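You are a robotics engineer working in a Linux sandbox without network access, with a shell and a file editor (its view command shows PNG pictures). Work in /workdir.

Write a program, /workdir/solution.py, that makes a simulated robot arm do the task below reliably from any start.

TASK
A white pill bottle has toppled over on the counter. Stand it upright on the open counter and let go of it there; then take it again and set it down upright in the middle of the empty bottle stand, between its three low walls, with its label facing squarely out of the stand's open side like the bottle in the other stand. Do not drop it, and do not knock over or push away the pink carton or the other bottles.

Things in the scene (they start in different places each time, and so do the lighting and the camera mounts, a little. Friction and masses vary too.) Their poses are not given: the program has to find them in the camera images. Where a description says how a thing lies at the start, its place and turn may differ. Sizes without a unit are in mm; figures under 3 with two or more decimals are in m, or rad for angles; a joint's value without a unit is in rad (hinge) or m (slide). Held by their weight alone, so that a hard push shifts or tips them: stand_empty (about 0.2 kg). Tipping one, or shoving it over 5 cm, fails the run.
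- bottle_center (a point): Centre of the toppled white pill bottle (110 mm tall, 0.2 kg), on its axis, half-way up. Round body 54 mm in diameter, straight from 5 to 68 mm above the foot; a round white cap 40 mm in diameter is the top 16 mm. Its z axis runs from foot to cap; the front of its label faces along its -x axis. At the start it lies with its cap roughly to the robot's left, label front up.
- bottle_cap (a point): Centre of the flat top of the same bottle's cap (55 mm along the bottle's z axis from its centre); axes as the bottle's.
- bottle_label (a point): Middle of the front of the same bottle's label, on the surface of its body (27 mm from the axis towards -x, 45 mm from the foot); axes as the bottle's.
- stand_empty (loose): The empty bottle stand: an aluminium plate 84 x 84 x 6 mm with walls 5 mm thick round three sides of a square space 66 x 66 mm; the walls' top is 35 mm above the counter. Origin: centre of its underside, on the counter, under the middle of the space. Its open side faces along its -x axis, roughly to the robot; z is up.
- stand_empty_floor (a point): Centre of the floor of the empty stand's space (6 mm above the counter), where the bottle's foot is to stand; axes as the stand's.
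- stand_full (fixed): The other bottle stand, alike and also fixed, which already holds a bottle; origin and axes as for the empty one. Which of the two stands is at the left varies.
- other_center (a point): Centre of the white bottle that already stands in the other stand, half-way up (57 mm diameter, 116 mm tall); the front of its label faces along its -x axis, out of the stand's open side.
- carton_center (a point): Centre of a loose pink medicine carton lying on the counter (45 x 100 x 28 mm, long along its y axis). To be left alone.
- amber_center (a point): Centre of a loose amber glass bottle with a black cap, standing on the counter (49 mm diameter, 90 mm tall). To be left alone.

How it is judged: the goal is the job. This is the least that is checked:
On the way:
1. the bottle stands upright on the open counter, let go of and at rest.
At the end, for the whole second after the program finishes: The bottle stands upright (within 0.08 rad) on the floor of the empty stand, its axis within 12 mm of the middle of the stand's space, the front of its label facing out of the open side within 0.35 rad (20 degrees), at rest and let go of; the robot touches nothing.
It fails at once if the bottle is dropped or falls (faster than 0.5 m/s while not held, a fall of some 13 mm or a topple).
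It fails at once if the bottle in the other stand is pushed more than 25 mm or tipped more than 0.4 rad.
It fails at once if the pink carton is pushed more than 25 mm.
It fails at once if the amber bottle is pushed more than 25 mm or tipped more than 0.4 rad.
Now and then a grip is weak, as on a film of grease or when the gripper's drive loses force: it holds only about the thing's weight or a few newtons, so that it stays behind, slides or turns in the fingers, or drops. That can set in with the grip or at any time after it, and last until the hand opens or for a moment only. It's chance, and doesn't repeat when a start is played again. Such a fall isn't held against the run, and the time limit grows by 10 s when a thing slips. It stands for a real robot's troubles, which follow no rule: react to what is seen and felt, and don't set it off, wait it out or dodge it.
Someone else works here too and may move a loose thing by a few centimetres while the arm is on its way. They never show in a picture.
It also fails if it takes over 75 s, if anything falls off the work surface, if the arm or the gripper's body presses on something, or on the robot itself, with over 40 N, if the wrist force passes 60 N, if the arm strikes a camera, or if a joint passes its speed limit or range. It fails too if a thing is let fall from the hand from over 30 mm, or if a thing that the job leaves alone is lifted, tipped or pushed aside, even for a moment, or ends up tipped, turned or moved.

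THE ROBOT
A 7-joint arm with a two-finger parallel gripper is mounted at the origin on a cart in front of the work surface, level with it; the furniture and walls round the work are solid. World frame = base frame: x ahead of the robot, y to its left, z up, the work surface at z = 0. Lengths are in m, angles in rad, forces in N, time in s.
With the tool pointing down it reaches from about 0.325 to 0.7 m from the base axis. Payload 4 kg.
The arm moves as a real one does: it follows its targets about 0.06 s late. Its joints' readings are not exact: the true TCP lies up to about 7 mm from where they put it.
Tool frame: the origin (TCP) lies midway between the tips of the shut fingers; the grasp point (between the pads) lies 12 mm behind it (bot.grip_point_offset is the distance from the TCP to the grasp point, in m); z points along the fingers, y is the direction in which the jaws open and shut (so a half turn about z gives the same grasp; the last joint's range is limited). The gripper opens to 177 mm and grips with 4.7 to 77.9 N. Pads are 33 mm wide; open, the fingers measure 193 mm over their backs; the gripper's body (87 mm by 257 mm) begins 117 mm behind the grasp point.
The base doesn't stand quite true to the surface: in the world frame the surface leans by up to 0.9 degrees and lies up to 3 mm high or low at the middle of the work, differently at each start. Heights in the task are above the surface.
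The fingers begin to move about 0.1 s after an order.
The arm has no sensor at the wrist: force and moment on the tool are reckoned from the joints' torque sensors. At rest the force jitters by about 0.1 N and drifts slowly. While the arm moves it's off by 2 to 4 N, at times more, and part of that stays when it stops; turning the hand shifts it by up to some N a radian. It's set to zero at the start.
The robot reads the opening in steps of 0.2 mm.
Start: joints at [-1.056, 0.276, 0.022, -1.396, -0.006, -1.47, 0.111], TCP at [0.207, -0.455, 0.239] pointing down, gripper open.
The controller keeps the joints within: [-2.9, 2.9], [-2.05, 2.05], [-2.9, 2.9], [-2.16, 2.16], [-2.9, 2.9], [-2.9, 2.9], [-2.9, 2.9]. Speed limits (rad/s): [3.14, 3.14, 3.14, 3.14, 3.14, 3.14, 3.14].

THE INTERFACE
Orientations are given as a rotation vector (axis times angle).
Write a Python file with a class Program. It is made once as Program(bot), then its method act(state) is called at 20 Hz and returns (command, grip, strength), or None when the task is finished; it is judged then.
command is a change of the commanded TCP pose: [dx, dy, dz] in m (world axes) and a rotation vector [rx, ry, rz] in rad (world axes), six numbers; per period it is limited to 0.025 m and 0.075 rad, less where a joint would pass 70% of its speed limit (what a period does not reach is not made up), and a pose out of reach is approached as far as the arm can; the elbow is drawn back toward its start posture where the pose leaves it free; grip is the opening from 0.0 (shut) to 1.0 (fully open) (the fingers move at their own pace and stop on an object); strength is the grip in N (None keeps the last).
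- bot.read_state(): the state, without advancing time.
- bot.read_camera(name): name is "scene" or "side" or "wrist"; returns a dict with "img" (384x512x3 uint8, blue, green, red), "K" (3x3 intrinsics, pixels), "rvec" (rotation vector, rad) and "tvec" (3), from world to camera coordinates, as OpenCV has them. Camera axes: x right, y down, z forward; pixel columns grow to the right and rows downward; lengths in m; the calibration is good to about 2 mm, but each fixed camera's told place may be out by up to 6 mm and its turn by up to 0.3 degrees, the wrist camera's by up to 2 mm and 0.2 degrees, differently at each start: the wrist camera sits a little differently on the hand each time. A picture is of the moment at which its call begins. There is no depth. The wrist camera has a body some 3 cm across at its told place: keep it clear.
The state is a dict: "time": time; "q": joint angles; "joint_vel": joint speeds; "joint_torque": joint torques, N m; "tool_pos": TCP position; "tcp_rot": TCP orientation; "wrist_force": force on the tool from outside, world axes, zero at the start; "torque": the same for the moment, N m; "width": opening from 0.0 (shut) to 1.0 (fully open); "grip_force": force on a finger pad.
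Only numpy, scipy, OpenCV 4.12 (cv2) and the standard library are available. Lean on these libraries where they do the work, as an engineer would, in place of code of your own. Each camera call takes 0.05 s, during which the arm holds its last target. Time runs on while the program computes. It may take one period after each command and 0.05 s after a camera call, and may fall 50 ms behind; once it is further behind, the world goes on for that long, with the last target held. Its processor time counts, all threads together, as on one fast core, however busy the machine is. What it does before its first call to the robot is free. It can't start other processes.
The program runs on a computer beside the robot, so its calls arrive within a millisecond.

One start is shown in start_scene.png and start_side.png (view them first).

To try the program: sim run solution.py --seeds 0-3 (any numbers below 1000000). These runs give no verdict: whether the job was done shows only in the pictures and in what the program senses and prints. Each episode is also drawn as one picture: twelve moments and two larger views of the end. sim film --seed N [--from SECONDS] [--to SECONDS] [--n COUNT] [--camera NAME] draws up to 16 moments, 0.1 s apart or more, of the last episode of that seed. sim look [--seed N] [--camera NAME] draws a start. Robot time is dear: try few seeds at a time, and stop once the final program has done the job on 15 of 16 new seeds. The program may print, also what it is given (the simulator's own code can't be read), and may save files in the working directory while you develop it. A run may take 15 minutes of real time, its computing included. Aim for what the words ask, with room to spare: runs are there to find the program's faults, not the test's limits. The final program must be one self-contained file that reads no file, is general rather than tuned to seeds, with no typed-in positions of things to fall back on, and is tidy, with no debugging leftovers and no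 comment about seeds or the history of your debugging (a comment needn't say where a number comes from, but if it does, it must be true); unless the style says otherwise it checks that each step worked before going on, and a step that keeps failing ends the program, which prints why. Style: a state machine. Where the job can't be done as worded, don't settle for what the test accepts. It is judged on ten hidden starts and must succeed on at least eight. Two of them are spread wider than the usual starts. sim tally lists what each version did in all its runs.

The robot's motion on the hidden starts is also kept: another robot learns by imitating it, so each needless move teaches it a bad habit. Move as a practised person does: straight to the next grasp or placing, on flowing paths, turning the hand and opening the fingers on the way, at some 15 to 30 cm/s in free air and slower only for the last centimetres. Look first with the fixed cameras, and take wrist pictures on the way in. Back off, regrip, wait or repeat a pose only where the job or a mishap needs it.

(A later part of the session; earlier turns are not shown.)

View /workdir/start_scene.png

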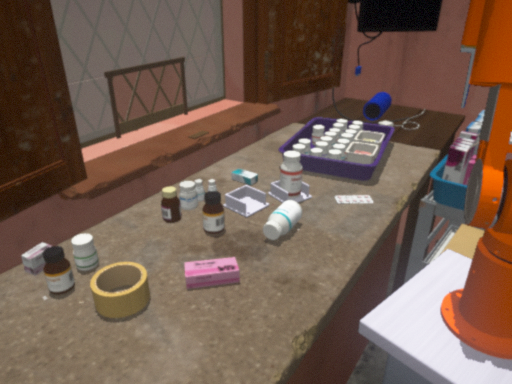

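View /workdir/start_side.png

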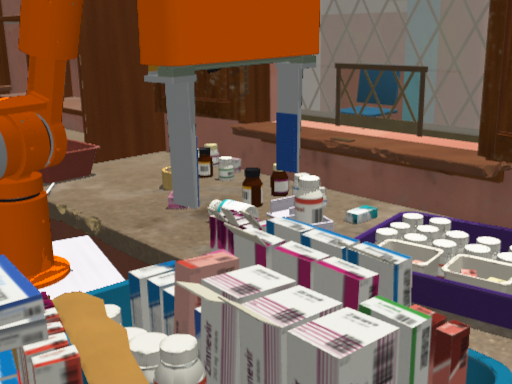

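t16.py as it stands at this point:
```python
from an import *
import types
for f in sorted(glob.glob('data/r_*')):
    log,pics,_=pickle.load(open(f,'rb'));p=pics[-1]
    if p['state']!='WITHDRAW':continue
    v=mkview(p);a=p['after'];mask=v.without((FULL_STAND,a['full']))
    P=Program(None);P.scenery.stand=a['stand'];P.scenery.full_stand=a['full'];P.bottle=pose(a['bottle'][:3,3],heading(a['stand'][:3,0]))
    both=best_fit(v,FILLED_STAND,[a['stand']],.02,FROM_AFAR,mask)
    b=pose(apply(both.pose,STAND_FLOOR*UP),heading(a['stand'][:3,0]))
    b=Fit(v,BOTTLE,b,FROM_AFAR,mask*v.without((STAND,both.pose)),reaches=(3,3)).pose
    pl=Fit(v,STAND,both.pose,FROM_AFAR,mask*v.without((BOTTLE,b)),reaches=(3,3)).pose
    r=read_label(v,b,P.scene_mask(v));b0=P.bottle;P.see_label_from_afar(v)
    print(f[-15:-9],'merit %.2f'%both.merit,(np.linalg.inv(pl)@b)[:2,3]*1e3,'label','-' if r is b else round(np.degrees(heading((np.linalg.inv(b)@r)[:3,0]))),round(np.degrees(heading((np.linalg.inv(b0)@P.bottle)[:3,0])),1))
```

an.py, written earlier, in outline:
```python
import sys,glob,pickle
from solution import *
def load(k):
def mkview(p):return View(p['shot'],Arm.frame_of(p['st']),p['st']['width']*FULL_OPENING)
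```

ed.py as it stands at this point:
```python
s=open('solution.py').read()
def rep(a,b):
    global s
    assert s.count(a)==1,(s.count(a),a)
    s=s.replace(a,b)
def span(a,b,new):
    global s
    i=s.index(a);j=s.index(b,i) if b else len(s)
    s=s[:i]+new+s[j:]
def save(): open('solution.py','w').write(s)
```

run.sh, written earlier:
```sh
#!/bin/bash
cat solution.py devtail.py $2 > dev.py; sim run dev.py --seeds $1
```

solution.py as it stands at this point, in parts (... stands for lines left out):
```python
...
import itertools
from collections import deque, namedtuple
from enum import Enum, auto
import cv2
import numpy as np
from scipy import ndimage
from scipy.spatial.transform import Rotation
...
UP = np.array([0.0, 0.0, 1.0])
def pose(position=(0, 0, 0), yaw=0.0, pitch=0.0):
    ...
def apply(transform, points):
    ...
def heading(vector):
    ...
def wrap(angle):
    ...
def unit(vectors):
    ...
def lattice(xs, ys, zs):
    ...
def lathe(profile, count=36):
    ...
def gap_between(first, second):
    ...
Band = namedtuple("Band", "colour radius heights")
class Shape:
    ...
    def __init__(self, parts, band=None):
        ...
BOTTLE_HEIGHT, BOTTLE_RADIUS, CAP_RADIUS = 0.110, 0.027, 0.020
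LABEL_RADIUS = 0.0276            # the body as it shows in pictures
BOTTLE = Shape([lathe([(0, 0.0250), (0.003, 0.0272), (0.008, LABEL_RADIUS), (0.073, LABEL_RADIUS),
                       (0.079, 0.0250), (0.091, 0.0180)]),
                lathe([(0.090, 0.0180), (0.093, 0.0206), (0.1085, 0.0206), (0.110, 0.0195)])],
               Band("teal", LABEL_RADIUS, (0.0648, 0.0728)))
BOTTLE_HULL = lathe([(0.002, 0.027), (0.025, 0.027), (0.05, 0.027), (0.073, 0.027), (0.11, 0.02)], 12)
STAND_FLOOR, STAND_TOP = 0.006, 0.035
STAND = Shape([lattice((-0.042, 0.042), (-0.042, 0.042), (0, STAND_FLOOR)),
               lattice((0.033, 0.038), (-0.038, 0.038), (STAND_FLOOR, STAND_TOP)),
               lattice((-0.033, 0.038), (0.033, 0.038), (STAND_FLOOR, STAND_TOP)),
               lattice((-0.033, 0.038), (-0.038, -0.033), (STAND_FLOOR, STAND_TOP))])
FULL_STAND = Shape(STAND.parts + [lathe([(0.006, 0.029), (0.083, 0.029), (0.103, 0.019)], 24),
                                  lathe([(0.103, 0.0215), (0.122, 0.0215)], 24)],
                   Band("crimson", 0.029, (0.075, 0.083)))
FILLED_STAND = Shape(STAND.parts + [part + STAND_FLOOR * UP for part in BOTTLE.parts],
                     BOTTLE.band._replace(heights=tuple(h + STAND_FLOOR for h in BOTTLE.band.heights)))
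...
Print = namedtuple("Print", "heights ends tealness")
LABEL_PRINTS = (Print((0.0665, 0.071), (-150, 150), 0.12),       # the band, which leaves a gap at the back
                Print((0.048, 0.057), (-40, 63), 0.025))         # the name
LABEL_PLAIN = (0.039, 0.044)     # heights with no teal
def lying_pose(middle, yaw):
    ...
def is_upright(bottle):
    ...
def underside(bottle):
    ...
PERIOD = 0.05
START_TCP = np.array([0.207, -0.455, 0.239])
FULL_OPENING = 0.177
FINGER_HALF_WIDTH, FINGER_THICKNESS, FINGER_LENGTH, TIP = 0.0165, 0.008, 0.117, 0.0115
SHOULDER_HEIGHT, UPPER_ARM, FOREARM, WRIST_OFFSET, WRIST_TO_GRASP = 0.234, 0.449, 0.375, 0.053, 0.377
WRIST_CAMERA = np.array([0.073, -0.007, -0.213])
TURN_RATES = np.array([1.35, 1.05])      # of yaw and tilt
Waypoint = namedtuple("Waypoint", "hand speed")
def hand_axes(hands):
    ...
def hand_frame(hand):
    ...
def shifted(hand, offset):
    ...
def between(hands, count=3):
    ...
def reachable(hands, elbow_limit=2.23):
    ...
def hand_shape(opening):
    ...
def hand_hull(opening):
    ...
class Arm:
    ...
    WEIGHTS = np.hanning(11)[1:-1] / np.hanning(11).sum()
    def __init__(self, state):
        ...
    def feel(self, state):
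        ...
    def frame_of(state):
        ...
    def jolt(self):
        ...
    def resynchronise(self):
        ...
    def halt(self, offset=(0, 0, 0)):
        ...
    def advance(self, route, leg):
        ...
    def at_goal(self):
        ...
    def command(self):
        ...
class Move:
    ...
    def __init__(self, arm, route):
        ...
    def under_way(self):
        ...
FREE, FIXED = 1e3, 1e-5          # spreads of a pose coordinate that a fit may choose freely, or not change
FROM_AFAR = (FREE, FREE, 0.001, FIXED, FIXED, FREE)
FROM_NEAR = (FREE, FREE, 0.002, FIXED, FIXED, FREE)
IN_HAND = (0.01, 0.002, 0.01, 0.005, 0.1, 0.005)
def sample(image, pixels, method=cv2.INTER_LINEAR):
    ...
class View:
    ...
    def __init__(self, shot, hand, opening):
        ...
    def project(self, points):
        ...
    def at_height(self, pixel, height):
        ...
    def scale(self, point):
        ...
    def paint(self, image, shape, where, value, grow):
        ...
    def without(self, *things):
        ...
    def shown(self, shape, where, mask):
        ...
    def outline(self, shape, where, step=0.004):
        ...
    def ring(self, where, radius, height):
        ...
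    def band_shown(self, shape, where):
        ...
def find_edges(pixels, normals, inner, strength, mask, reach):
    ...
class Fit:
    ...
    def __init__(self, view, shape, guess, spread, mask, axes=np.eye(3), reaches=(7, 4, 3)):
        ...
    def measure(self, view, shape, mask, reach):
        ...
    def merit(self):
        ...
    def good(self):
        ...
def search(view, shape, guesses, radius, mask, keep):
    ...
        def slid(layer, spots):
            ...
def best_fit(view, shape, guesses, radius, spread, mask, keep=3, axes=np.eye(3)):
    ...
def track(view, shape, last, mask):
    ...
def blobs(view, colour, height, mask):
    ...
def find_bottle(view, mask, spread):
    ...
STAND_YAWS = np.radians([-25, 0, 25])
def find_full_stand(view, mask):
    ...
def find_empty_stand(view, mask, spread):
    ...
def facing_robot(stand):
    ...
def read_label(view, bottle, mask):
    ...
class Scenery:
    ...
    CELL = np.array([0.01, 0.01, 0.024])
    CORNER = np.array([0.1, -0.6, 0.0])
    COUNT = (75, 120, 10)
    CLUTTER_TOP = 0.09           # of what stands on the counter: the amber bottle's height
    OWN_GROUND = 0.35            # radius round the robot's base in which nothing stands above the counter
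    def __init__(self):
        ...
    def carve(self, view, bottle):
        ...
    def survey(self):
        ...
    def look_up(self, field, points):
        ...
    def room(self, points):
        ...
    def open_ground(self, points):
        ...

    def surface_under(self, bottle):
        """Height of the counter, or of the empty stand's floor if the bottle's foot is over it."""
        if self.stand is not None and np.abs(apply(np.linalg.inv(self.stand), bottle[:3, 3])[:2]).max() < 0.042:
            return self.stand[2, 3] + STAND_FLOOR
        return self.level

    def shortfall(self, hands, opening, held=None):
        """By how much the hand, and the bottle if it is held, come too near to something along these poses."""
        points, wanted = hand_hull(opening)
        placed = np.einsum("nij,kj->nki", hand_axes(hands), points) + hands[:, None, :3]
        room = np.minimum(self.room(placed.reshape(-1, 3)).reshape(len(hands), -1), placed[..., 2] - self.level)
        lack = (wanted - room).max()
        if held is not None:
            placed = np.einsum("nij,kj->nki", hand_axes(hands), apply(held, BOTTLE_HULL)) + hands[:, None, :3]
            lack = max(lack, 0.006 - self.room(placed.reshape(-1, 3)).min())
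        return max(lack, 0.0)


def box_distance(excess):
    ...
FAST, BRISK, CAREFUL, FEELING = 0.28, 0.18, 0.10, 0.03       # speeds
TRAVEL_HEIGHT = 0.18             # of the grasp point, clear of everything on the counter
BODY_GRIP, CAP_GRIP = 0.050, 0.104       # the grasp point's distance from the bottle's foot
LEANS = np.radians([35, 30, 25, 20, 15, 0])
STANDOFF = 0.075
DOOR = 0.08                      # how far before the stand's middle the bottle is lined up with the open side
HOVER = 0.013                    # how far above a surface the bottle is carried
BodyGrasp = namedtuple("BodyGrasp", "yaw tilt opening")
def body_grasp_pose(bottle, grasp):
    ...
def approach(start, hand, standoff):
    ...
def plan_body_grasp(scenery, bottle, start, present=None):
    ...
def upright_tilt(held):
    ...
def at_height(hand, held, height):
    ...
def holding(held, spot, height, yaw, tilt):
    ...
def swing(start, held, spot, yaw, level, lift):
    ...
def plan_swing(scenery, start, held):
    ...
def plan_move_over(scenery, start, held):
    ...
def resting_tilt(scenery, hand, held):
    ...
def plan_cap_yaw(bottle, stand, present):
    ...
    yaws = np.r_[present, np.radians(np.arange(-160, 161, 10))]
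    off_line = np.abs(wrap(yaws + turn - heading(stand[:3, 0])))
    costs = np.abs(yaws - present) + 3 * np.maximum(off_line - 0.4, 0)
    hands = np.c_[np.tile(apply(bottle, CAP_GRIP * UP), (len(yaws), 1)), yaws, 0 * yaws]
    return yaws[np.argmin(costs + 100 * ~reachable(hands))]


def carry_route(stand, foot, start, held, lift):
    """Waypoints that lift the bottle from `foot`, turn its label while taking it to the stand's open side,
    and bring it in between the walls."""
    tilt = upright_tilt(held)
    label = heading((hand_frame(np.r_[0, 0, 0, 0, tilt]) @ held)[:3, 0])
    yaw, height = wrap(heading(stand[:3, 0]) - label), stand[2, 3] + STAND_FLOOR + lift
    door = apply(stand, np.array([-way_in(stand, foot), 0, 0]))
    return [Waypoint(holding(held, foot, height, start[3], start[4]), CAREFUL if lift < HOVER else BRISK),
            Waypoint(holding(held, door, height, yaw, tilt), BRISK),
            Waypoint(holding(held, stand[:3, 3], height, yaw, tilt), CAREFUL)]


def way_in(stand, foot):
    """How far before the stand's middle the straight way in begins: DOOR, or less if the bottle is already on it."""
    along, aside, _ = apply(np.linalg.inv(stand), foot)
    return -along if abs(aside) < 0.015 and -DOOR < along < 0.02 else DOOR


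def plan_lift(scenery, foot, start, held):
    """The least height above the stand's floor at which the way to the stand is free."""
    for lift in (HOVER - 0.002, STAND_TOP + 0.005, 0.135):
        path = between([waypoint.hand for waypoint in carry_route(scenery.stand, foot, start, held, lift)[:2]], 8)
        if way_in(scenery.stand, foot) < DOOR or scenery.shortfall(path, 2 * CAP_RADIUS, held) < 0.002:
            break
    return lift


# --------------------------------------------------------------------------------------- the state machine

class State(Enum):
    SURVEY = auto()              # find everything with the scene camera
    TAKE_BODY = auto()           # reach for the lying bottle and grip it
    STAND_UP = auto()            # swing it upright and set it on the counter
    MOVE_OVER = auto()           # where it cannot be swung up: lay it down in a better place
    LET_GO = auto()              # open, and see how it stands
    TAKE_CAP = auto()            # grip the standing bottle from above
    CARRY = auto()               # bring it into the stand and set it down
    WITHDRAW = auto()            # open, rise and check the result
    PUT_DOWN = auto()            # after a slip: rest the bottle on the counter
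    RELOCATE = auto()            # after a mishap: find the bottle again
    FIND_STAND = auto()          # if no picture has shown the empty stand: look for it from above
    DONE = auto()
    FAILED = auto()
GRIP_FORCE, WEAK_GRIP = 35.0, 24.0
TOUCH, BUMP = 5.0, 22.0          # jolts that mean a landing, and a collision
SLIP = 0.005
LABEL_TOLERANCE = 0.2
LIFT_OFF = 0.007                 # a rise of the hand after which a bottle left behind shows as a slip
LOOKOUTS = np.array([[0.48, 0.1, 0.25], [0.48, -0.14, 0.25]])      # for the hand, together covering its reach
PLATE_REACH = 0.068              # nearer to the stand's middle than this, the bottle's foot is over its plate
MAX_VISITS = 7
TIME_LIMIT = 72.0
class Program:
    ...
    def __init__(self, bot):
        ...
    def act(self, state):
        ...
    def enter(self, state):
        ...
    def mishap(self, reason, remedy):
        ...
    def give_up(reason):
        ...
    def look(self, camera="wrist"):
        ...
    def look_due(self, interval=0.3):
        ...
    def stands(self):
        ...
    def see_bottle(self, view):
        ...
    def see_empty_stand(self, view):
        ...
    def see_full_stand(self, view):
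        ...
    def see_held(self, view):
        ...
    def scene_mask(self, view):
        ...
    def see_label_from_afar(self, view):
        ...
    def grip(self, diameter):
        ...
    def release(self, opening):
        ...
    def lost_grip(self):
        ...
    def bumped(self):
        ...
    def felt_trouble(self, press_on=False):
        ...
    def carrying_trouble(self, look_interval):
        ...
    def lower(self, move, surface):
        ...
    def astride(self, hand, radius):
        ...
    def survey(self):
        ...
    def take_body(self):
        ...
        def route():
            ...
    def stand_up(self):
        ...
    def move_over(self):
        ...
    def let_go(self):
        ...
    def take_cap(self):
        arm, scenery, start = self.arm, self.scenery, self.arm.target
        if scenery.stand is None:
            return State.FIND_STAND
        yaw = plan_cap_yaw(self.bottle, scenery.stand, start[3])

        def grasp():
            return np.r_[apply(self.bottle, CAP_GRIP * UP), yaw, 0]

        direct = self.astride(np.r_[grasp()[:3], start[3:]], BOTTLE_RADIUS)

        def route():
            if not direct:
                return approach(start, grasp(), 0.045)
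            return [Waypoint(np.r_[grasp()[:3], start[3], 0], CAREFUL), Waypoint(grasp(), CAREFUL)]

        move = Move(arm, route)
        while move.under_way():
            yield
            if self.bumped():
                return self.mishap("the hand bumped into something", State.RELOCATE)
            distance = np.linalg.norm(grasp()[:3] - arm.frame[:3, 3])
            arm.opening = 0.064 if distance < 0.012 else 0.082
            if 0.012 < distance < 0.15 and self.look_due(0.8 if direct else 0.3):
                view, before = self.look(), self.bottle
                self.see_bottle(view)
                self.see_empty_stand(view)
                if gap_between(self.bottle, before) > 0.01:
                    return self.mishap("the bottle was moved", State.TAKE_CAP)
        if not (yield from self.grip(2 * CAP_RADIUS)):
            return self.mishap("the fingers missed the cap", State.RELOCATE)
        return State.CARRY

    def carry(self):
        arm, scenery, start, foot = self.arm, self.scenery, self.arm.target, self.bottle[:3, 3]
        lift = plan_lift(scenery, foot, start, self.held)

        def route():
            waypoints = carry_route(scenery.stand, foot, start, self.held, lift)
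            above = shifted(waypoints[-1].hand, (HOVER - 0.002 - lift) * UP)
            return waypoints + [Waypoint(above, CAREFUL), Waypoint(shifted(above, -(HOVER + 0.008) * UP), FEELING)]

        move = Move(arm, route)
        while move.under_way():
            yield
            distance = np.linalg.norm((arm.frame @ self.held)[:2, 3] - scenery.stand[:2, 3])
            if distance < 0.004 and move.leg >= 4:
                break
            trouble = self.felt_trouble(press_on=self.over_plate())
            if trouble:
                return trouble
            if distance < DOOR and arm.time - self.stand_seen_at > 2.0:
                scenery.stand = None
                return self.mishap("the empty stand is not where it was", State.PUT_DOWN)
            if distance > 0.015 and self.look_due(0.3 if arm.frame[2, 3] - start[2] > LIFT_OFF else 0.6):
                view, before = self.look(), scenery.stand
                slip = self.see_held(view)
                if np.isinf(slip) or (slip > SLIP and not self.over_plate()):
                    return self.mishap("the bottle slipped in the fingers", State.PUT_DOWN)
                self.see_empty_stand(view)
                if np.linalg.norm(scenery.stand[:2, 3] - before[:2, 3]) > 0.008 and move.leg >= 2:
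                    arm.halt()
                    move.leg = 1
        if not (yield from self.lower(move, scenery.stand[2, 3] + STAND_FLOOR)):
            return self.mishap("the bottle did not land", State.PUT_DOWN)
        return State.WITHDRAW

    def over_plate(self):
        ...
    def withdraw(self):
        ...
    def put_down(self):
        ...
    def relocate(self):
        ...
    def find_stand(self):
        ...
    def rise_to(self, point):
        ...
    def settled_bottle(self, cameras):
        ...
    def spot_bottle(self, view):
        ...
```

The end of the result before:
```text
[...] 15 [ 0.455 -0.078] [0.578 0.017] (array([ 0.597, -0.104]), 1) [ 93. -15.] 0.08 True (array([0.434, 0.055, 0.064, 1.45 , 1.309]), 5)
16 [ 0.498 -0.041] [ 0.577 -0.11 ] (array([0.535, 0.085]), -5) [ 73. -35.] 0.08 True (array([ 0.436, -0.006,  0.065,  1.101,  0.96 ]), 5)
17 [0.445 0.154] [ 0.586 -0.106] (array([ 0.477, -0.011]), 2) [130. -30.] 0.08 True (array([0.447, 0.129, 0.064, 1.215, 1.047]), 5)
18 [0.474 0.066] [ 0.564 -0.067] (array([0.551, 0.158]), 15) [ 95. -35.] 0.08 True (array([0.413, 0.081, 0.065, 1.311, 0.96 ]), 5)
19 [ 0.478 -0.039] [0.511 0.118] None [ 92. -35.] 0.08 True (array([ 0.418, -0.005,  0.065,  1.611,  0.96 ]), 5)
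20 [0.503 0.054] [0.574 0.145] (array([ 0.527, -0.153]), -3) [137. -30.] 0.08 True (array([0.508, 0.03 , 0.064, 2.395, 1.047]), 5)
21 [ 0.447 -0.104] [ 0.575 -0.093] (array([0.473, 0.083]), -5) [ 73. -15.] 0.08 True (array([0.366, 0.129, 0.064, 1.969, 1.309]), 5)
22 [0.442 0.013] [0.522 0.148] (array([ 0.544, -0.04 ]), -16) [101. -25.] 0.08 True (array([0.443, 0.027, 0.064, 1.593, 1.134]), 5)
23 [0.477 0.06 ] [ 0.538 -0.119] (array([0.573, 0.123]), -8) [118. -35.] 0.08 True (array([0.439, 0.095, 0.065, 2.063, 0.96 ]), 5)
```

```bash
cd /workdir; cat > x1.py <<'E'
_P2=Program
_fb=find_bottle;_fe=find_empty_stand;_blind={'b':1,'s':True}
def find_bottle(*a):
    if _blind['b']:_blind['b']=0;return None
    return _fb(*a)
def find_empty_stand(*a):
    return None if _blind['s'] else _fe(*a)
class Program(_P2):
    spoilt=False
    def enter(s,st):
        if st==State.FIND_STAND:_blind['s']=False
        if st==State.CARRY and not s.spoilt:
            s.spoilt=True;s.held=s.gripped_as=s.held@pose(yaw=.45)
        super().enter(st)
E
cat > x2.py <<'E'
_P2=Program
class Program(_P2):
    n=0;b=0
    def act(s,st):
        if s.state==State.CARRY and not s.n and np.linalg.norm(s.arm.frame[:2,3]-s.scenery.stand[:2,3])<.1:
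            s.n=1;s.scenery.stand=pose([.01,.035,0])@s.scenery.stand;print('stand belief shifted',st['time'])
        if s.state==State.TAKE_BODY and s.b<2 and s.arm is not None and s.arm.frame[2,3]<.07:
            s.b+=1;st=dict(st,wrist_force=np.array(st['wrist_force'])+[0,0,30])
        return super().act(st)
E
./run.sh 19 x1.py; ./run.sh 20 x2.py; export OMP_NUM_THREADS=1; python3 t16.py | tail -2
```

```text
seed 19: ran (30.81 s, 0.06 s of it while the program computed)
  peaks (forces smoothed over 0.04 s; joint_speed as a share of its limit): {'wrist_N': 11.46, 'joint_speed': 0.7}
  printed:
    0.0 s, SURVEY: the bottle or the full stand is not to be seen
    22.2 s, WITHDRAW: the label is askew
    26.1 s, WITHDRAW: the label is askew
    data/r_1799221516626309147.pkl SURVEY@0 SURVEY@0.0 TAKE_BODY@2.6 STAND_UP@6.36 LET_GO@8.96 TAKE_CAP@9.21 FIND_STAND@9.21 TAKE_CAP@12.26 CARRY@15.06 WITHDRAW@21.26 TAKE_CAP@22.21 CARRY@23.56 WITHDRAW@25.16 TAKE_CAP@26.11 CARRY@27.41 WITHDRAW@28.51 DONE@29.46
seed 19 drawn, picture: /workdir/pics/film_68_19.png
1 run
seed 20: ran (17.01 s, 0.16 s of it while the program computed)
  peaks (forces smoothed over 0.04 s; joint_speed as a share of its limit): {'wrist_N': 12.18, 'joint_speed': 0.65}; upsets: ['bottle was moved 26 mm at 1.8 s']
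  printed:
    3.9 s, TAKE_BODY: the hand bumped into something
    4.2 s, TAKE_BODY: the hand bumped into something
    stand belief shifted 12.4083
    data/r_1799221552388454195.pkl SURVEY@0 TAKE_BODY@0.0 RELOCATE@3.91 TAKE_BODY@4.11 RELOCATE@4.21 TAKE_BODY@4.41 STAND_UP@5.56 LET_GO@8.36 TAKE_CAP@8.61 CARRY@10.51 WITHDRAW@14.71 DONE@15.66
seed 20 drawn, picture: /workdir/pics/film_69_20.png
1 run
166263 merit 0.47 [-3.1  1.5] label 1 1.0
523884 merit 0.64 [-0.3  1.6] label -2 -2.0
```

```bash
cd /workdir; export OMP_NUM_THREADS=1; python3 an.py l 516626 15 21.3 | awk 'NR%4==0'; python3 an.py p 516626 9 30
```

View /workdir/pics/film_68_19.png

```text
15.21 CARRY     [435.6 197.2 106.1  86.7   0. ] err [-0.9 -1.1 -3.7] F [ 1.3  0.9 -2.8] j [ 2.1  0.5 -0.6] w 39.7 g 35 cpu 0 q4,7 -1.76 -0.94 v 0.0
15.41 CARRY     [435.4 197.  130.3  86.7   0. ] err [ -2.   -1.3 -18.9] F [-1.1  0.5 -5.4] j [-2.2 -0.8 -4.3] w 39.7 g 35 cpu 11 q4,7 -1.74 -0.95 v 0.3
15.66 CARRY     [435.2 196.8 166.1  86.7   0. ] err [ -2.2  -1.2 -20.6] F [-1.3  0.8 -3. ] j [-2.2  0.4  1.5] w 39.7 g 35 cpu 1 q4,7 -1.69 -0.95 v 0.4
15.91 CARRY     [435.  196.5 202.1  86.7   0. ] err [ -2.1  -0.3 -20.8] F [ 0.6  1.4 -6.2] j [ 1.6  0.8 -1.7] w 39.7 g 35 cpu 0 q4,7 -1.62 -0.95 v 0.5
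16.11 CARRY     [435.2 191.6 233.4  85.1   0. ] err [ -1.1   4.6 -16. ] F [ 1.   1.5 -2.5] j [0.6 0.2 3.1] w 39.7 g 35 cpu 10 q4,7 -1.55 -0.95 v 0.4
16.36 CARRY     [437.6 164.7 242.5  75.8   0. ] err [-2.4 17.5 -3.3] F [-0.9  3.6 -4. ] j [-0.7  2.1  0.7] w 39.7 g 35 cpu 0 q4,7 -1.51 -0.91 v 0.5
16.61 CARRY     [440.9 129.  242.6  63.4   0. ] err [-0.8 15.5  0.7] F [ 1.8  2.  -4.7] j [ 2.2 -0.6 -0.5] w 39.7 g 35 cpu 0 q4,7 -1.52 -0.78 v 0.7
16.81 CARRY     [444.1  93.1 242.6  50.9   0. ] err [-1.8 18.7  0.6] F [-1.2  1.8 -3.8] j [-1.5 -0.3  0.7] w 39.7 g 35 cpu 14 q4,7 -1.53 -0.65 v 0.7
17.06 CARRY     [447.2  57.2 242.6  38.5   0. ] err [-1.6 20.5  0.6] F [ 1.7  0.8 -4. ] j [ 1.7 -1.6 -0.6] w 39.7 g 35 cpu 0 q4,7 -1.53 -0.52 v 0.6
17.31 CARRY     [450.1  21.4 242.6  26.1   0. ] err [-4.1 17.4  1.2] F [-1.1  3.9 -4.6] j [-1.1  2.3 -1.7] w 39.7 g 35 cpu 0 q4,7 -1.53 -0.39 v 0.6
17.51 CARRY     [453.  -14.5 242.7  13.7   0. ] err [-3.6 18.9  0.2] F [-0.7  1.5 -5.5] j [ 0.1  0.2 -1.5] w 39.7 g 35 cpu 12 q4,7 -1.52 -0.26 v 0.7
17.76 CARRY     [455.9 -50.4 243.2   1.2   0. ] err [-1.9 21.  -0.1] F [-0.4  1.7 -3.8] j [ 0.  -0.2  0.9] w 39.7 g 35 cpu 0 q4,7 -1.51 -0.13 v 0.6
18.01 CARRY     [458.8 -86.3 244.1 -11.4   0. ] err [-4.1 18.9 -0.2] F [ 0.4  4.6 -4.7] j [ 1.1  2.4 -0.8] w 39.7 g 35 cpu 0 q4,7 -1.48 -0.00 v 0.6
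18.21 CARRY     [ 462.  -122.1  245.   -24.2    0. ] err [-1.9 20.2 -0.4] F [ 0.8  2.  -3.8] j [1.  0.9 0.9] w 39.7 g 35 cpu 13 q4,7 -1.44 0.13 v 0.7
18.46 CARRY     [ 468.4 -152.4  245.4  -34.8    0.1] err [-3.9 16.1 -0.1] F [ 0.3  0.9 -3. ] j [-0.7 -1.6  1.4] w 39.7 g 35 cpu 0 q4,7 -1.40 0.27 v 0.6
18.71 CARRY     [ 485.1 -160.1  245.3  -37.4    0.1] err [-12.2   2.    0.4] F [-1.5  2.6 -2.9] j [-1.8  0.9  1.7] w 39.7 g 35 cpu 0 q4,7 -1.35 0.35 v 0.3
18.91 CARRY     [ 505.  -159.4  245.4  -37.2    0.1] err [-9.6  0.5 -0.5] F [-0.1  1.3 -6.5] j [-0.2 -0.9 -2.6] w 39.7 g 35 cpu 14 q4,7 -1.30 0.37 v 0.3
19.16 CARRY     [ 525.  -157.9  245.4  -36.9    0.1] err [-9.5 -0.4 -0.4] F [-1.   1.7 -5.6] j [-0.7  0.3 -0.6] w 39.7 g 35 cpu 0 q4,7 -1.24 0.38 v 0.3
19.41 CARRY     [ 542.8 -156.   243.1  -36.5    0.1] err [-10.3  -1.    1.7] F [-1.5  1.7 -1.9] j [-0.5  0.4  2.7] w 39.7 g 35 cpu 1 q4,7 -1.19 0.40 v 0.2
19.61 CARRY     [ 548.7 -155.3  228.9  -36.4    0.1] err [-1.9  0.1  8.7] F [ 0.1  2.2 -0.8] j [0.9 0.2 2.9] w 39.7 g 35 cpu 0 q4,7 -1.17 0.41 v 0.2
19.81 CARRY     [ 548.8 -155.3  208.9  -36.4    0.1] err [ 0.4 -0.5 10.4] F [-1.3  0.5 -2.9] j [-1.7 -1.4 -0.8] w 39.7 g 35 cpu 0 q4,7 -1.21 0.41 v 0.3
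20.01 CARRY     [ 548.9 -155.3  188.9  -36.4    0.1] err [-0.2 -0.4  9.7] F [-0.3  1.6 -3. ] j [-0.8  0.  -0.1] w 39.7 g 35 cpu 0 q4,7 -1.25 0.41 v 0.3
20.21 CARRY     [ 548.9 -155.2  168.9  -36.4    0.1] err [-0.4 -0.4  9.5] F [ 0.7  1.7 -2.7] j [-0.1  0.5  0.7] w 39.7 g 35 cpu 1 q4,7 -1.30 0.41 v 0.2
20.41 CARRY     [ 549.  -155.2  148.9  -36.4    0.1] err [-0.5 -0.4  9.4] F [-0.2  1.1 -3.3] j [-0.3 -0.6  0.4] w 39.7 g 35 cpu 1 q4,7 -1.34 0.42 v 0.2
20.61 CARRY     [ 549.  -155.2  129.6  -36.5    0.1] err [-0.5 -0.4  8.7] F [ 0.3  2.6 -3.9] j [0.5 1.3 0. ] w 39.7 g 35 cpu 1 q4,7 -1.37 0.42 v 0.2
20.81 CARRY     [ 549.  -155.2  117.5  -36.5    0.1] err [-0.7 -0.3  4.1] F [ 0.6  2.4 -4.1] j [-0.1  1.1 -0.2] w 39.7 g 35 cpu 0 q4,7 -1.40 0.42 v 0.1
21.01 CARRY     [ 549.  -155.2  111.2  -36.5    0.1] err [-0.4 -0.4  2.5] F [-0.5  0.8 -3.7] j [-1.6 -1.1 -0.2] w 39.7 g 35 cpu 0 q4,7 -1.42 0.42 v 0.1
21.21 CARRY     [ 549.  -155.2  105.2  -36.5    0.1] err [-0.4 -0.4  2.5] F [ 0.1  3.6 -4.3] j [ 0.3  1.3 -1.5] w 39.7 g 35 cpu 0 q4,7 -1.43 0.43 v 0.1
9.21 LET_GO    [436.4 193.1  -1.6] 98.8 0.74 0.00 1.00  |
11.01 FIND_STAND [436.4 193.1  -1.6] 98.8 1.00 0.00 1.00  |
12.26 FIND_STAND [436.4 193.1  -1.6] 98.8 0.00 0.00 0.00  | [ 547.5 -157.8   -1. ] 1.6 0.99 0.00 0.86
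13.36 TAKE_CAP  [436.6 200.2  -1. ] 98.8 0.75 0.00 1.00  | [ 547.5 -157.8   -1. ] 1.6 0.00 0.00 0.00
13.71 TAKE_CAP  [436.1 198.9  -0.8] 98.8 1.00 0.00 1.00  | [ 547.5 -157.8   -1. ] 1.6 0.00 0.00 0.00
14.06 TAKE_CAP  [435.8 198.4  -0.7] 98.8 0.83 0.00 1.00  | [ 547.5 -157.8   -1. ] 1.6 0.00 0.00 0.00
14.41 TAKE_CAP  [435.6 197.2  -0.9] 98.8 0.91 0.00 1.00  | [ 547.5 -157.8   -1. ] 1.6 0.00 0.00 0.00
15.06 TAKE_CAP  [435.5 197.4  -0.2] 98.8 0.79 0.00 0.58  | [ 547.5 -157.8   -1. ] 1.6 0.00 0.00 0.00
15.41 CARRY     [433.6 196.8   8.9] 124.5 0.84 0.00 0.58 slip 2.2 | [ 547.5 -157.8   -1. ] 1.6 0.00 0.00 0.00
15.76 CARRY     [435.1 197.7  61.4] 124.6 0.82 0.00 0.58 slip 2.7 | [ 547.5 -157.8   -1. ] 1.6 0.00 0.00 0.00
16.11 CARRY     [434.9 197.4 114.9] 124.5 0.82 0.00 0.58 slip 4.3 | [ 547.5 -157.8   -1. ] 1.6 0.00 0.00 0.00
16.46 CARRY     [438.8 167.7 140. ] 114.3 0.82 0.00 0.58 slip 3.4 | [ 547.5 -157.8   -1. ] 1.6 0.00 0.00 0.00
16.81 CARRY     [443.7 112.5 140.7] 95.6 0.82 0.00 0.58 slip 4.1 | [ 545.  -157.8   -0.9] 2.0 0.86 0.00 0.42
17.16 CARRY     [448.6  58.4 141.1] 76.9 0.84 0.00 0.56 slip 3.3 | [ 545.2 -157.6    0.3] 2.0 0.74 0.02 0.93
17.51 CARRY     [451.    4.2 140.4] 58.3 0.90 0.00 0.47 slip 2.0 | [ 545.2 -156.9    2.4] 1.5 0.89 0.02 1.00
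17.86 CARRY     [457.  -49.3 140.9] 39.8 0.83 0.00 0.44 slip 1.6 | [ 546.  -159.2    2.5] 0.7 0.80 0.02 1.00
18.21 CARRY     [ 461.5 -103.   142.1] 20.8 0.84 0.00 0.48 slip 1.5 | [ 547.1 -160.8    1.8] 0.7 0.82 0.00 1.00
18.56 CARRY     [ 468.3 -153.9  143. ] 3.3 0.47 0.00 0.58 slip 4.4 | [ 548.2 -158.5    2.4] 1.6 0.90 0.00 1.00
18.91 CARRY     [ 496.4 -160.1  142.4] 0.5 0.72 0.00 0.44 slip 2.9 | [ 549.3 -156.6    1.5] 1.8 0.87 0.00 0.92
19.26 CARRY     [ 526.2 -159.1  142.4] 1.0 0.95 0.00 0.31 slip 3.9 | [ 549.7 -156.5    1.3] 1.7 0.97 0.00 0.73
22.21 WITHDRAW  [ 549.4 -157.3    4.3] -51.6 0.34 0.00 0.44  | [ 549.7 -156.5    1.3] 1.7 0.81 0.00 0.31
23.56 TAKE_CAP  [ 549.4 -157.3    4.3] -51.6 1.00 0.00 0.20  | [ 547.3 -156.2   -0.6] 1.5 0.96 0.00 0.63
26.11 WITHDRAW  [ 546.9 -157.5    4.3] 21.3 0.38 0.00 0.44  | [ 547.3 -156.2   -0.6] 1.5 0.80 0.00 0.31
27.41 TAKE_CAP  [ 546.9 -157.5    4.3] 21.3 1.00 0.00 0.21  | [ 546.4 -156.2   -1. ] 1.8 0.96 0.00 0.59
29.46 WITHDRAW  [ 547.2 -156.8    4.2] 1.2 0.38 0.00 0.44  | [ 546.4 -156.2   -1. ] 1.8 0.80 0.00 0.31
```

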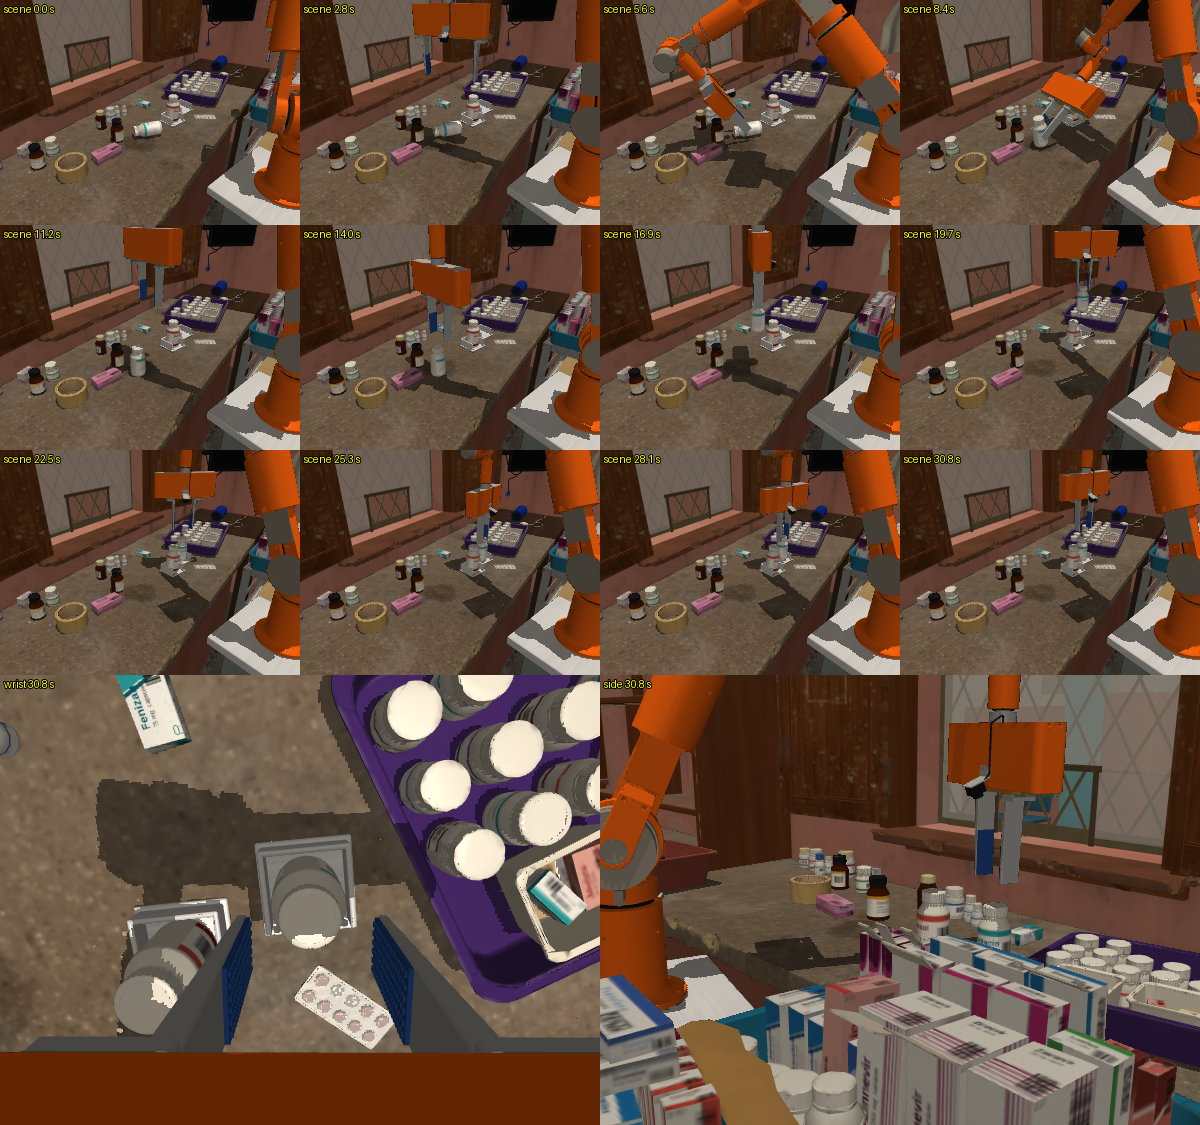

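```bash
cd /workdir; export OMP_NUM_THREADS=1; cat > t20.py <<'E'
from an import *
import time
np.set_printoptions(precision=3)
for f in sorted(glob.glob('data/r_*'))[-36:]:
    log,pics,empty=pickle.load(open(f,'rb'))
    ii=[k for k,l in enumerate(log) if l['state']=='CARRY']
    if not ii:continue
    i=ii[0];j=i
    while log[j]['state']=='CARRY':j+=1
    p=[p for p in pics if p['st']['time']<=log[i]['st']['time']+.01][-1];a=p['after']
    sc=Scenery();sc.empty=empty;sc.stand=a['stand'];sc.full_stand=a['full'];sc.level=underside(a['bottle'])
    out=''
    if a['held'] is not None and empty.shape==sc.COUNT:
        sc.survey();t=time.process_time()
        out=(plan_carry if 'plan_carry' in globals() else plan_lift)(sc,a['bottle'][:3,3],log[i-1]['target'],a['held']),round(time.process_time()-t,3)
    print(f[-17:-11],'rise %.0f'%(1e3*(max(l['target'][2] for l in log[i:j])-log[i]['target'][2])),'dur %.1f'%(log[j]['st']['time']-log[i]['st']['time']),a['bottle'][:2,3],a['stand'][:2,3],a['full'][:2,3],out)
E
python3 t20.py
```

```text
967143 rise 16 dur 2.7 [ 0.462 -0.045] [0.562 0.037] [ 0.581 -0.098] 
968112 rise 16 dur 3.0 [0.44  0.039] [0.588 0.047] [ 0.569 -0.108] 
991831 rise 17 dur 3.3 [ 0.436 -0.047] [0.585 0.136] [ 0.557 -0.144] 
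991851 rise 15 dur 3.7 [0.416 0.091] [ 0.502 -0.082] [0.546 0.088] 
991934 rise 16 dur 2.8 [0.448 0.105] [0.581 0.059] [ 0.591 -0.111] 
992525 rise 137 dur 6.0 [0.37  0.034] [ 0.515 -0.174] [ 0.522 -0.051] 
995833 rise 50 dur 3.9 [0.423 0.002] [ 0.527 -0.174] [ 0.533 -0.04 ] 
996542 rise 18 dur 4.2 [0.431 0.034] [ 0.587 -0.135] [0.542 0.123] 
012951 rise 48 dur 3.2 [0.508 0.014] [0.493 0.137] [ 0.605 -0.137] (0.04, 0.006)
013041 rise 11 dur 3.2 [0.411 0.034] [ 0.515 -0.174] [ 0.522 -0.051] (0.011, 0.003)
014340 rise 17 dur 3.4 [0.454 0.041] [ 0.589 -0.136] [0.535 0.134] (0.011, 0.003)
014469 rise 46 dur 3.8 [0.41  0.047] [ 0.526 -0.173] [ 0.532 -0.041] (0.04, 0.005)
015520 rise 19 dur 3.2 [0.463 0.061] [0.594 0.15 ] [ 0.584 -0.1  ] (0.011, 0.002)
016301 rise 21 dur 3.8 [0.424 0.132] [ 0.563 -0.056] [0.545 0.096] (0.011, 0.002)
027020 rise 15 dur 3.3 [0.445 0.117] [0.561 0.034] [ 0.59  -0.098] (0.011, 0.003)
031015 rise 49 dur 4.4 [0.466 0.157] [ 0.543 -0.159] [0.618 0.026] (0.04, 0.005)
036978 rise 50 dur 3.8 [ 0.547 -0.003] [ 0.533 -0.161] [0.515 0.164] (0.04, 0.005)
040405 rise 17 dur 1.4 [0.46  0.118] [0.59  0.111] [ 0.564 -0.117] (0.011, 0.003)
045711 rise 18 dur 2.9 [0.464 0.027] [ 0.592 -0.057] [0.518 0.116] (0.011, 0.003)
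049882 rise 14 dur 0.7 [0.47  0.066] [ 0.596 -0.039] [0.557 0.138] (0.011, 0.003)
111349 rise 16 dur 3.3 [0.434 0.128] [0.602 0.084] [ 0.521 -0.089] (0.011, 0.002)
111940 rise 15 dur 3.2 [0.468 0.129] [ 0.564 -0.016] [0.588 0.127] (0.011, 0.002)
112029 rise 20 dur 3.8 [0.398 0.144] [0.504 0.009] [ 0.574 -0.142] (0.011, 0.003)
112888 rise 52 dur 3.4 [ 0.548 -0.003] [ 0.569 -0.157] [0.585 0.124] (0.04, 0.004)
114543 rise 20 dur 3.2 [ 0.48  -0.088] [ 0.591 -0.154] [0.49  0.082] (0.011, 0.002)
114990 rise 17 dur 3.6 [0.48  0.052] [0.576 0.148] [ 0.527 -0.166] (0.011, 0.003)
115473 rise 0 dur 0.2 [0.559 0.06 ] [ 0.574 -0.156] [0.497 0.164] (0.011, 0.002)
117068 rise 0 dur 0.2 [ 0.461 -0.04 ] [ 0.567 -0.172] [0.516 0.127] (0.011, 0.003)
118573 rise 18 dur 3.8 [0.368 0.142] [0.483 0.086] [ 0.589 -0.093] (0.011, 0.003)
119218 rise 22 dur 4.3 [0.508 0.042] [ 0.525 -0.136] [0.575 0.155] (0.011, 0.002)
135637 rise 20 dur 2.8 [ 0.444 -0.014] [ 0.593 -0.055] [0.518 0.116] (0.011, 0.003)
139458 rise 13 dur 0.4 [0.47  0.066] [ 0.595 -0.041] [0.557 0.138] (0.011, 0.003)
151662 rise 142 dur 6.2 [0.436 0.197] [ 0.548 -0.158] [ 0.498 -0.043] (0.135, 0.007)
155238 rise 48 dur 4.2 [0.43  0.085] [ 0.539 -0.143] [0.575 0.004] (0.04, 0.005)
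```

```bash
cd /workdir; export OMP_NUM_THREADS=1; cp solution.py sol_bak2.py; cat > e3.py <<'E'
from ed import *
rep('''    def shortfall(self, hands, opening, held=None):''','''    def shortfall(self, hands, opening, held=None, bottle_room=0.006):''')
rep('''lack = max(lack, 0.006 - self.room''','''lack = max(lack, bottle_room - self.room''')
rep('''def carry_route(stand, foot, start, held, lift):
    """Waypoints that lift the bottle from `foot`, turn its label while taking it to the stand's open side,
    and bring it in between the walls."""
''','''def carry_route(stand, foot, start, held, lift, bow):
    """Waypoints that lift the bottle from `foot`, turn its label while taking it to the stand's open side
    along a way that is bowed out towards the robot, and bring it in between the walls."""
''')
rep('''    door = apply(stand, np.array([-way_in(stand, foot), 0, 0]))
    return [Waypoint(holding(held, foot, height, start[3], start[4]), CAREFUL if lift < HOVER else BRISK),
            Waypoint(holding(held, door, height, yaw, tilt), BRISK),
''','''    lifted = holding(held, foot, height, start[3], start[4])
    door = holding(held, apply(stand, np.array([-way_in(stand, foot), 0, 0])), height, yaw, tilt)
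    return [Waypoint(lifted, CAREFUL if lift < HOVER else BRISK),
            Waypoint(shifted((lifted + door) / 2, (-bow, 0, 0)), BRISK),
            Waypoint(door, BRISK),
''')
rep('''def plan_lift(scenery, foot, start, held):
    """The least height above the stand's floor at which the way to the stand is free."""
    for lift in (HOVER - 0.002, STAND_TOP + 0.005, 0.135):
        path = between([waypoint.hand for waypoint in carry_route(scenery.stand, foot, start, held, lift)[:2]], 8)
        if way_in(scenery.stand, foot) < DOOR or scenery.shortfall(path, 2 * CAP_RADIUS, held) < 0.002:
            break
    return lift
''','''def plan_carry(scenery, foot, start, held):
    """The height above the stand's floor and the bow of the first free way to the stand, low ways first."""
    low, over_walls, over_bottles = HOVER - 0.002, STAND_TOP + 0.005, 0.135
    if way_in(scenery.stand, foot) < DOOR:
        return low, 0
    for lift, bow in itertools.product((low, over_walls), (0, 0.025, 0.05, 0.075)):
        path = between([waypoint.hand for waypoint in carry_route(scenery.stand, foot, start, held, lift, bow)[:3]], 6)
        if reachable(path).all() and scenery.shortfall(path, 2 * CAP_RADIUS, held, bottle_room=0.014) < 0.002:
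            return lift, bow
    return over_bottles, 0
''')
rep('''        lift = plan_lift(scenery, foot, start, self.held)''','''        lift, bow = plan_carry(scenery, foot, start, self.held)''')
rep('''carry_route(scenery.stand, foot, start, self.held, lift)''','''carry_route(scenery.stand, foot, start, self.held, lift, bow)''')
rep('''        move = Move(arm, route)
        while move.under_way():
            yield
            distance = np.linalg.norm((arm.frame @ self.held)[:2, 3] - scenery.stand[:2, 3])
            if distance < 0.004 and move.leg >= 4:''','''        move, door_leg, landing_leg = Move(arm, route), 2, 5
        while move.under_way():
            yield
            distance = np.linalg.norm((arm.frame @ self.held)[:2, 3] - scenery.stand[:2, 3])
            if distance < 0.004 and move.leg >= landing_leg:''')
rep('''> 0.008 and move.leg >= 2:
                    arm.halt()
                    move.leg = 1''','''> 0.008 and move.leg > door_leg:
                    arm.halt()
                    move.leg = door_leg''')
save()
E
python3 e3.py; python3 t20.py | tail -26
```

```text
012951 rise 48 dur 3.2 [0.508 0.014] [0.493 0.137] [ 0.605 -0.137] ((0.011, 0.025), 0.007)
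013041 rise 11 dur 3.2 [0.411 0.034] [ 0.515 -0.174] [ 0.522 -0.051] ((0.135, 0), 0.021)
014340 rise 17 dur 3.4 [0.454 0.041] [ 0.589 -0.136] [0.535 0.134] ((0.011, 0), 0.003)
014469 rise 46 dur 3.8 [0.41  0.047] [ 0.526 -0.173] [ 0.532 -0.041] ((0.04, 0), 0.013)
015520 rise 19 dur 3.2 [0.463 0.061] [0.594 0.15 ] [ 0.584 -0.1  ] ((0.011, 0), 0.003)
016301 rise 21 dur 3.8 [0.424 0.132] [ 0.563 -0.056] [0.545 0.096] ((0.011, 0), 0.003)
027020 rise 15 dur 3.3 [0.445 0.117] [0.561 0.034] [ 0.59  -0.098] ((0.011, 0), 0.003)
031015 rise 49 dur 4.4 [0.466 0.157] [ 0.543 -0.159] [0.618 0.026] ((0.04, 0), 0.013)
036978 rise 50 dur 3.8 [ 0.547 -0.003] [ 0.533 -0.161] [0.515 0.164] ((0.011, 0.025), 0.006)
040405 rise 17 dur 1.4 [0.46  0.118] [0.59  0.111] [ 0.564 -0.117] ((0.011, 0), 0.004)
045711 rise 18 dur 2.9 [0.464 0.027] [ 0.592 -0.057] [0.518 0.116] ((0.011, 0), 0.004)
049882 rise 14 dur 0.7 [0.47  0.066] [ 0.596 -0.039] [0.557 0.138] ((0.011, 0), 0.003)
111349 rise 16 dur 3.3 [0.434 0.128] [0.602 0.084] [ 0.521 -0.089] ((0.011, 0), 0.003)
111940 rise 15 dur 3.2 [0.468 0.129] [ 0.564 -0.016] [0.588 0.127] ((0.011, 0), 0.003)
112029 rise 20 dur 3.8 [0.398 0.144] [0.504 0.009] [ 0.574 -0.142] ((0.011, 0), 0.003)
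112888 rise 52 dur 3.4 [ 0.548 -0.003] [ 0.569 -0.157] [0.585 0.124] ((0.04, 0), 0.014)
114543 rise 20 dur 3.2 [ 0.48  -0.088] [ 0.591 -0.154] [0.49  0.082] ((0.011, 0), 0.003)
114990 rise 17 dur 3.6 [0.48  0.052] [0.576 0.148] [ 0.527 -0.166] ((0.011, 0), 0.003)
115473 rise 0 dur 0.2 [0.559 0.06 ] [ 0.574 -0.156] [0.497 0.164] ((0.011, 0.025), 0.006)
117068 rise 0 dur 0.2 [ 0.461 -0.04 ] [ 0.567 -0.172] [0.516 0.127] ((0.011, 0), 0.003)
118573 rise 18 dur 3.8 [0.368 0.142] [0.483 0.086] [ 0.589 -0.093] ((0.011, 0), 0.003)
119218 rise 22 dur 4.3 [0.508 0.042] [ 0.525 -0.136] [0.575 0.155] ((0.04, 0), 0.014)
135637 rise 20 dur 2.8 [ 0.444 -0.014] [ 0.593 -0.055] [0.518 0.116] ((0.011, 0), 0.003)
139458 rise 13 dur 0.4 [0.47  0.066] [ 0.595 -0.041] [0.557 0.138] ((0.011, 0), 0.003)
151662 rise 142 dur 6.2 [0.436 0.197] [ 0.548 -0.158] [ 0.498 -0.043] ((0.04, 0.05), 0.017)
155238 rise 48 dur 4.2 [0.43  0.085] [ 0.539 -0.143] [0.575 0.004] ((0.04, 0), 0.013)
```

```bash
cd /workdir; export OMP_NUM_THREADS=1; cat > t21.py <<'E'
from an import *
np.set_printoptions(precision=3)
for k in ['013041','014469','119218','155238','151662','112888']:
    log,pics,empty=load(k)
    i=[k for k,l in enumerate(log) if l['state']=='CARRY'][0]
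    p=[p for p in pics if p['st']['time']<=log[i]['st']['time']+.01][-1];a=p['after']
    sc=Scenery();sc.empty=empty;sc.stand=a['stand'];sc.full_stand=a['full'];sc.level=underside(a['bottle'])
    print(k,round(57.3*heading(sc.stand[:3,0])))
    for lift,bow in itertools.product((.011,.04),(0,.025,.05,.075)):
        path=between([w.hand for w in carry_route(sc.stand,a['bottle'][:3,3],log[i-1]['target'],a['held'],lift,bow)[:3]],6)
        pl=(np.einsum("nij,kj->nki", hand_axes(path), apply(a['held'], BOTTLE_HULL)) + path[:, None, :3]).reshape(-1,3)
        r=sc.room(pl);print('  ',lift,bow,reachable(path).all(),round(sc.shortfall(path,.04),4),round(r.min(),4),pl[r.argmin()])
E
python3 t21.py
```

```text
013041 -15
   0.011 0 True 0.0 0.0048 [ 0.419 -0.173  0.033]
   0.011 0.025 True 0.0 0.0048 [ 0.419 -0.173  0.033]
   0.011 0.05 True 0.0 0.0048 [ 0.419 -0.173  0.033]
   0.011 0.075 True 0.0 0.0048 [ 0.419 -0.173  0.033]
   0.04 0 True 0.0 0.0102 [ 0.419 -0.172  0.039]
   0.04 0.025 True 0.0 0.0102 [ 0.419 -0.172  0.039]
   0.04 0.05 True 0.0 0.0102 [ 0.419 -0.172  0.039]
   0.04 0.075 True 0.0 0.0102 [ 0.419 -0.172  0.039]
014469 15
   0.011 0 True 0.0 0.0049 [ 0.419 -0.166  0.018]
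   0.011 0.025 True 0.0 0.0028 [ 0.421 -0.157  0.018]
   0.011 0.05 True 0.0 0.0009 [ 0.411 -0.17   0.018]
   0.011 0.075 True 0.0 0.0028 [ 0.407 -0.17   0.018]
   0.04 0 True 0.0 0.0183 [ 0.419 -0.166  0.047]
   0.04 0.025 True 0.0 0.0176 [ 0.421 -0.157  0.047]
   0.04 0.05 True 0.0 0.0171 [ 0.411 -0.17   0.047]
   0.04 0.075 True 0.0 0.0176 [ 0.407 -0.17   0.047]
119218 -3
   0.011 0 True 0.0 0.0053 [ 0.431 -0.155  0.016]
   0.011 0.025 True 0.0 0.0053 [ 0.431 -0.155  0.016]
   0.011 0.05 True 0.0 0.0041 [ 0.433 -0.142  0.016]
   0.011 0.075 True 0.0 0.0021 [ 0.429 -0.142  0.016]
   0.04 0 True 0.0 0.015 [ 0.487 -0.098  0.046]
   0.04 0.025 True 0.0 0.017 [ 0.431 -0.155  0.045]
   0.04 0.05 True 0.0 0.0165 [ 0.433 -0.142  0.045]
   0.04 0.075 True 0.0 0.0157 [ 0.429 -0.142  0.045]
155238 17
   0.011 0 True 0.0 -0.0024 [ 0.435 -0.157  0.02 ]
   0.011 0.025 True 0.0 -0.0024 [ 0.431 -0.157  0.02 ]
   0.011 0.05 True 0.0 -0.002 [ 0.44  -0.152  0.02 ]
   0.011 0.075 True 0.0 -0.0024 [ 0.432 -0.152  0.02 ]
   0.04 0 True 0.0 0.0188 [ 0.484 -0.125  0.049]
   0.04 0.025 True 0.0 0.0194 [ 0.431 -0.157  0.049]
   0.04 0.05 True 0.0 0.0195 [ 0.44  -0.152  0.049]
   0.04 0.075 True 0.0 0.0194 [ 0.432 -0.152  0.049]
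151662 2
   0.011 0 True 0.0127 -0.0136 [ 0.483 -0.049  0.018]
   0.011 0.025 True 0.0002 -0.0077 [ 0.475 -0.07   0.018]
   0.011 0.05 True 0.0 0.0048 [ 0.462 -0.07   0.018]
   0.011 0.075 True 0.0 0.0092 [ 0.463 -0.09   0.018]
   0.04 0 True 0.0 -0.0127 [ 0.483 -0.049  0.095]
   0.04 0.025 True 0.0 0.0021 [ 0.47  -0.056  0.047]
   0.04 0.05 True 0.0 0.0137 [ 0.458 -0.056  0.047]
   0.04 0.075 True 0.0 0.018 [ 0.463 -0.09   0.047]
112888 15
   0.011 0 True 0.0 -0.0046 [ 0.534 -0.132  0.019]
   0.011 0.025 True 0.0 0.0084 [ 0.52  -0.135  0.019]
   0.011 0.05 True 0.0 0.0065 [ 0.457 -0.146  0.019]
   0.011 0.075 True 0.0 0.0002 [ 0.444 -0.146  0.019]
   0.04 0 True 0.0 0.013 [ 0.534 -0.132  0.048]
   0.04 0.025 True 0.0 0.0155 [ 0.52  -0.135  0.048]
   0.04 0.05 True 0.0 0.0202 [ 0.457 -0.146  0.048]
   0.04 0.075 True 0.0 0.0185 [ 0.444 -0.146  0.048]
```

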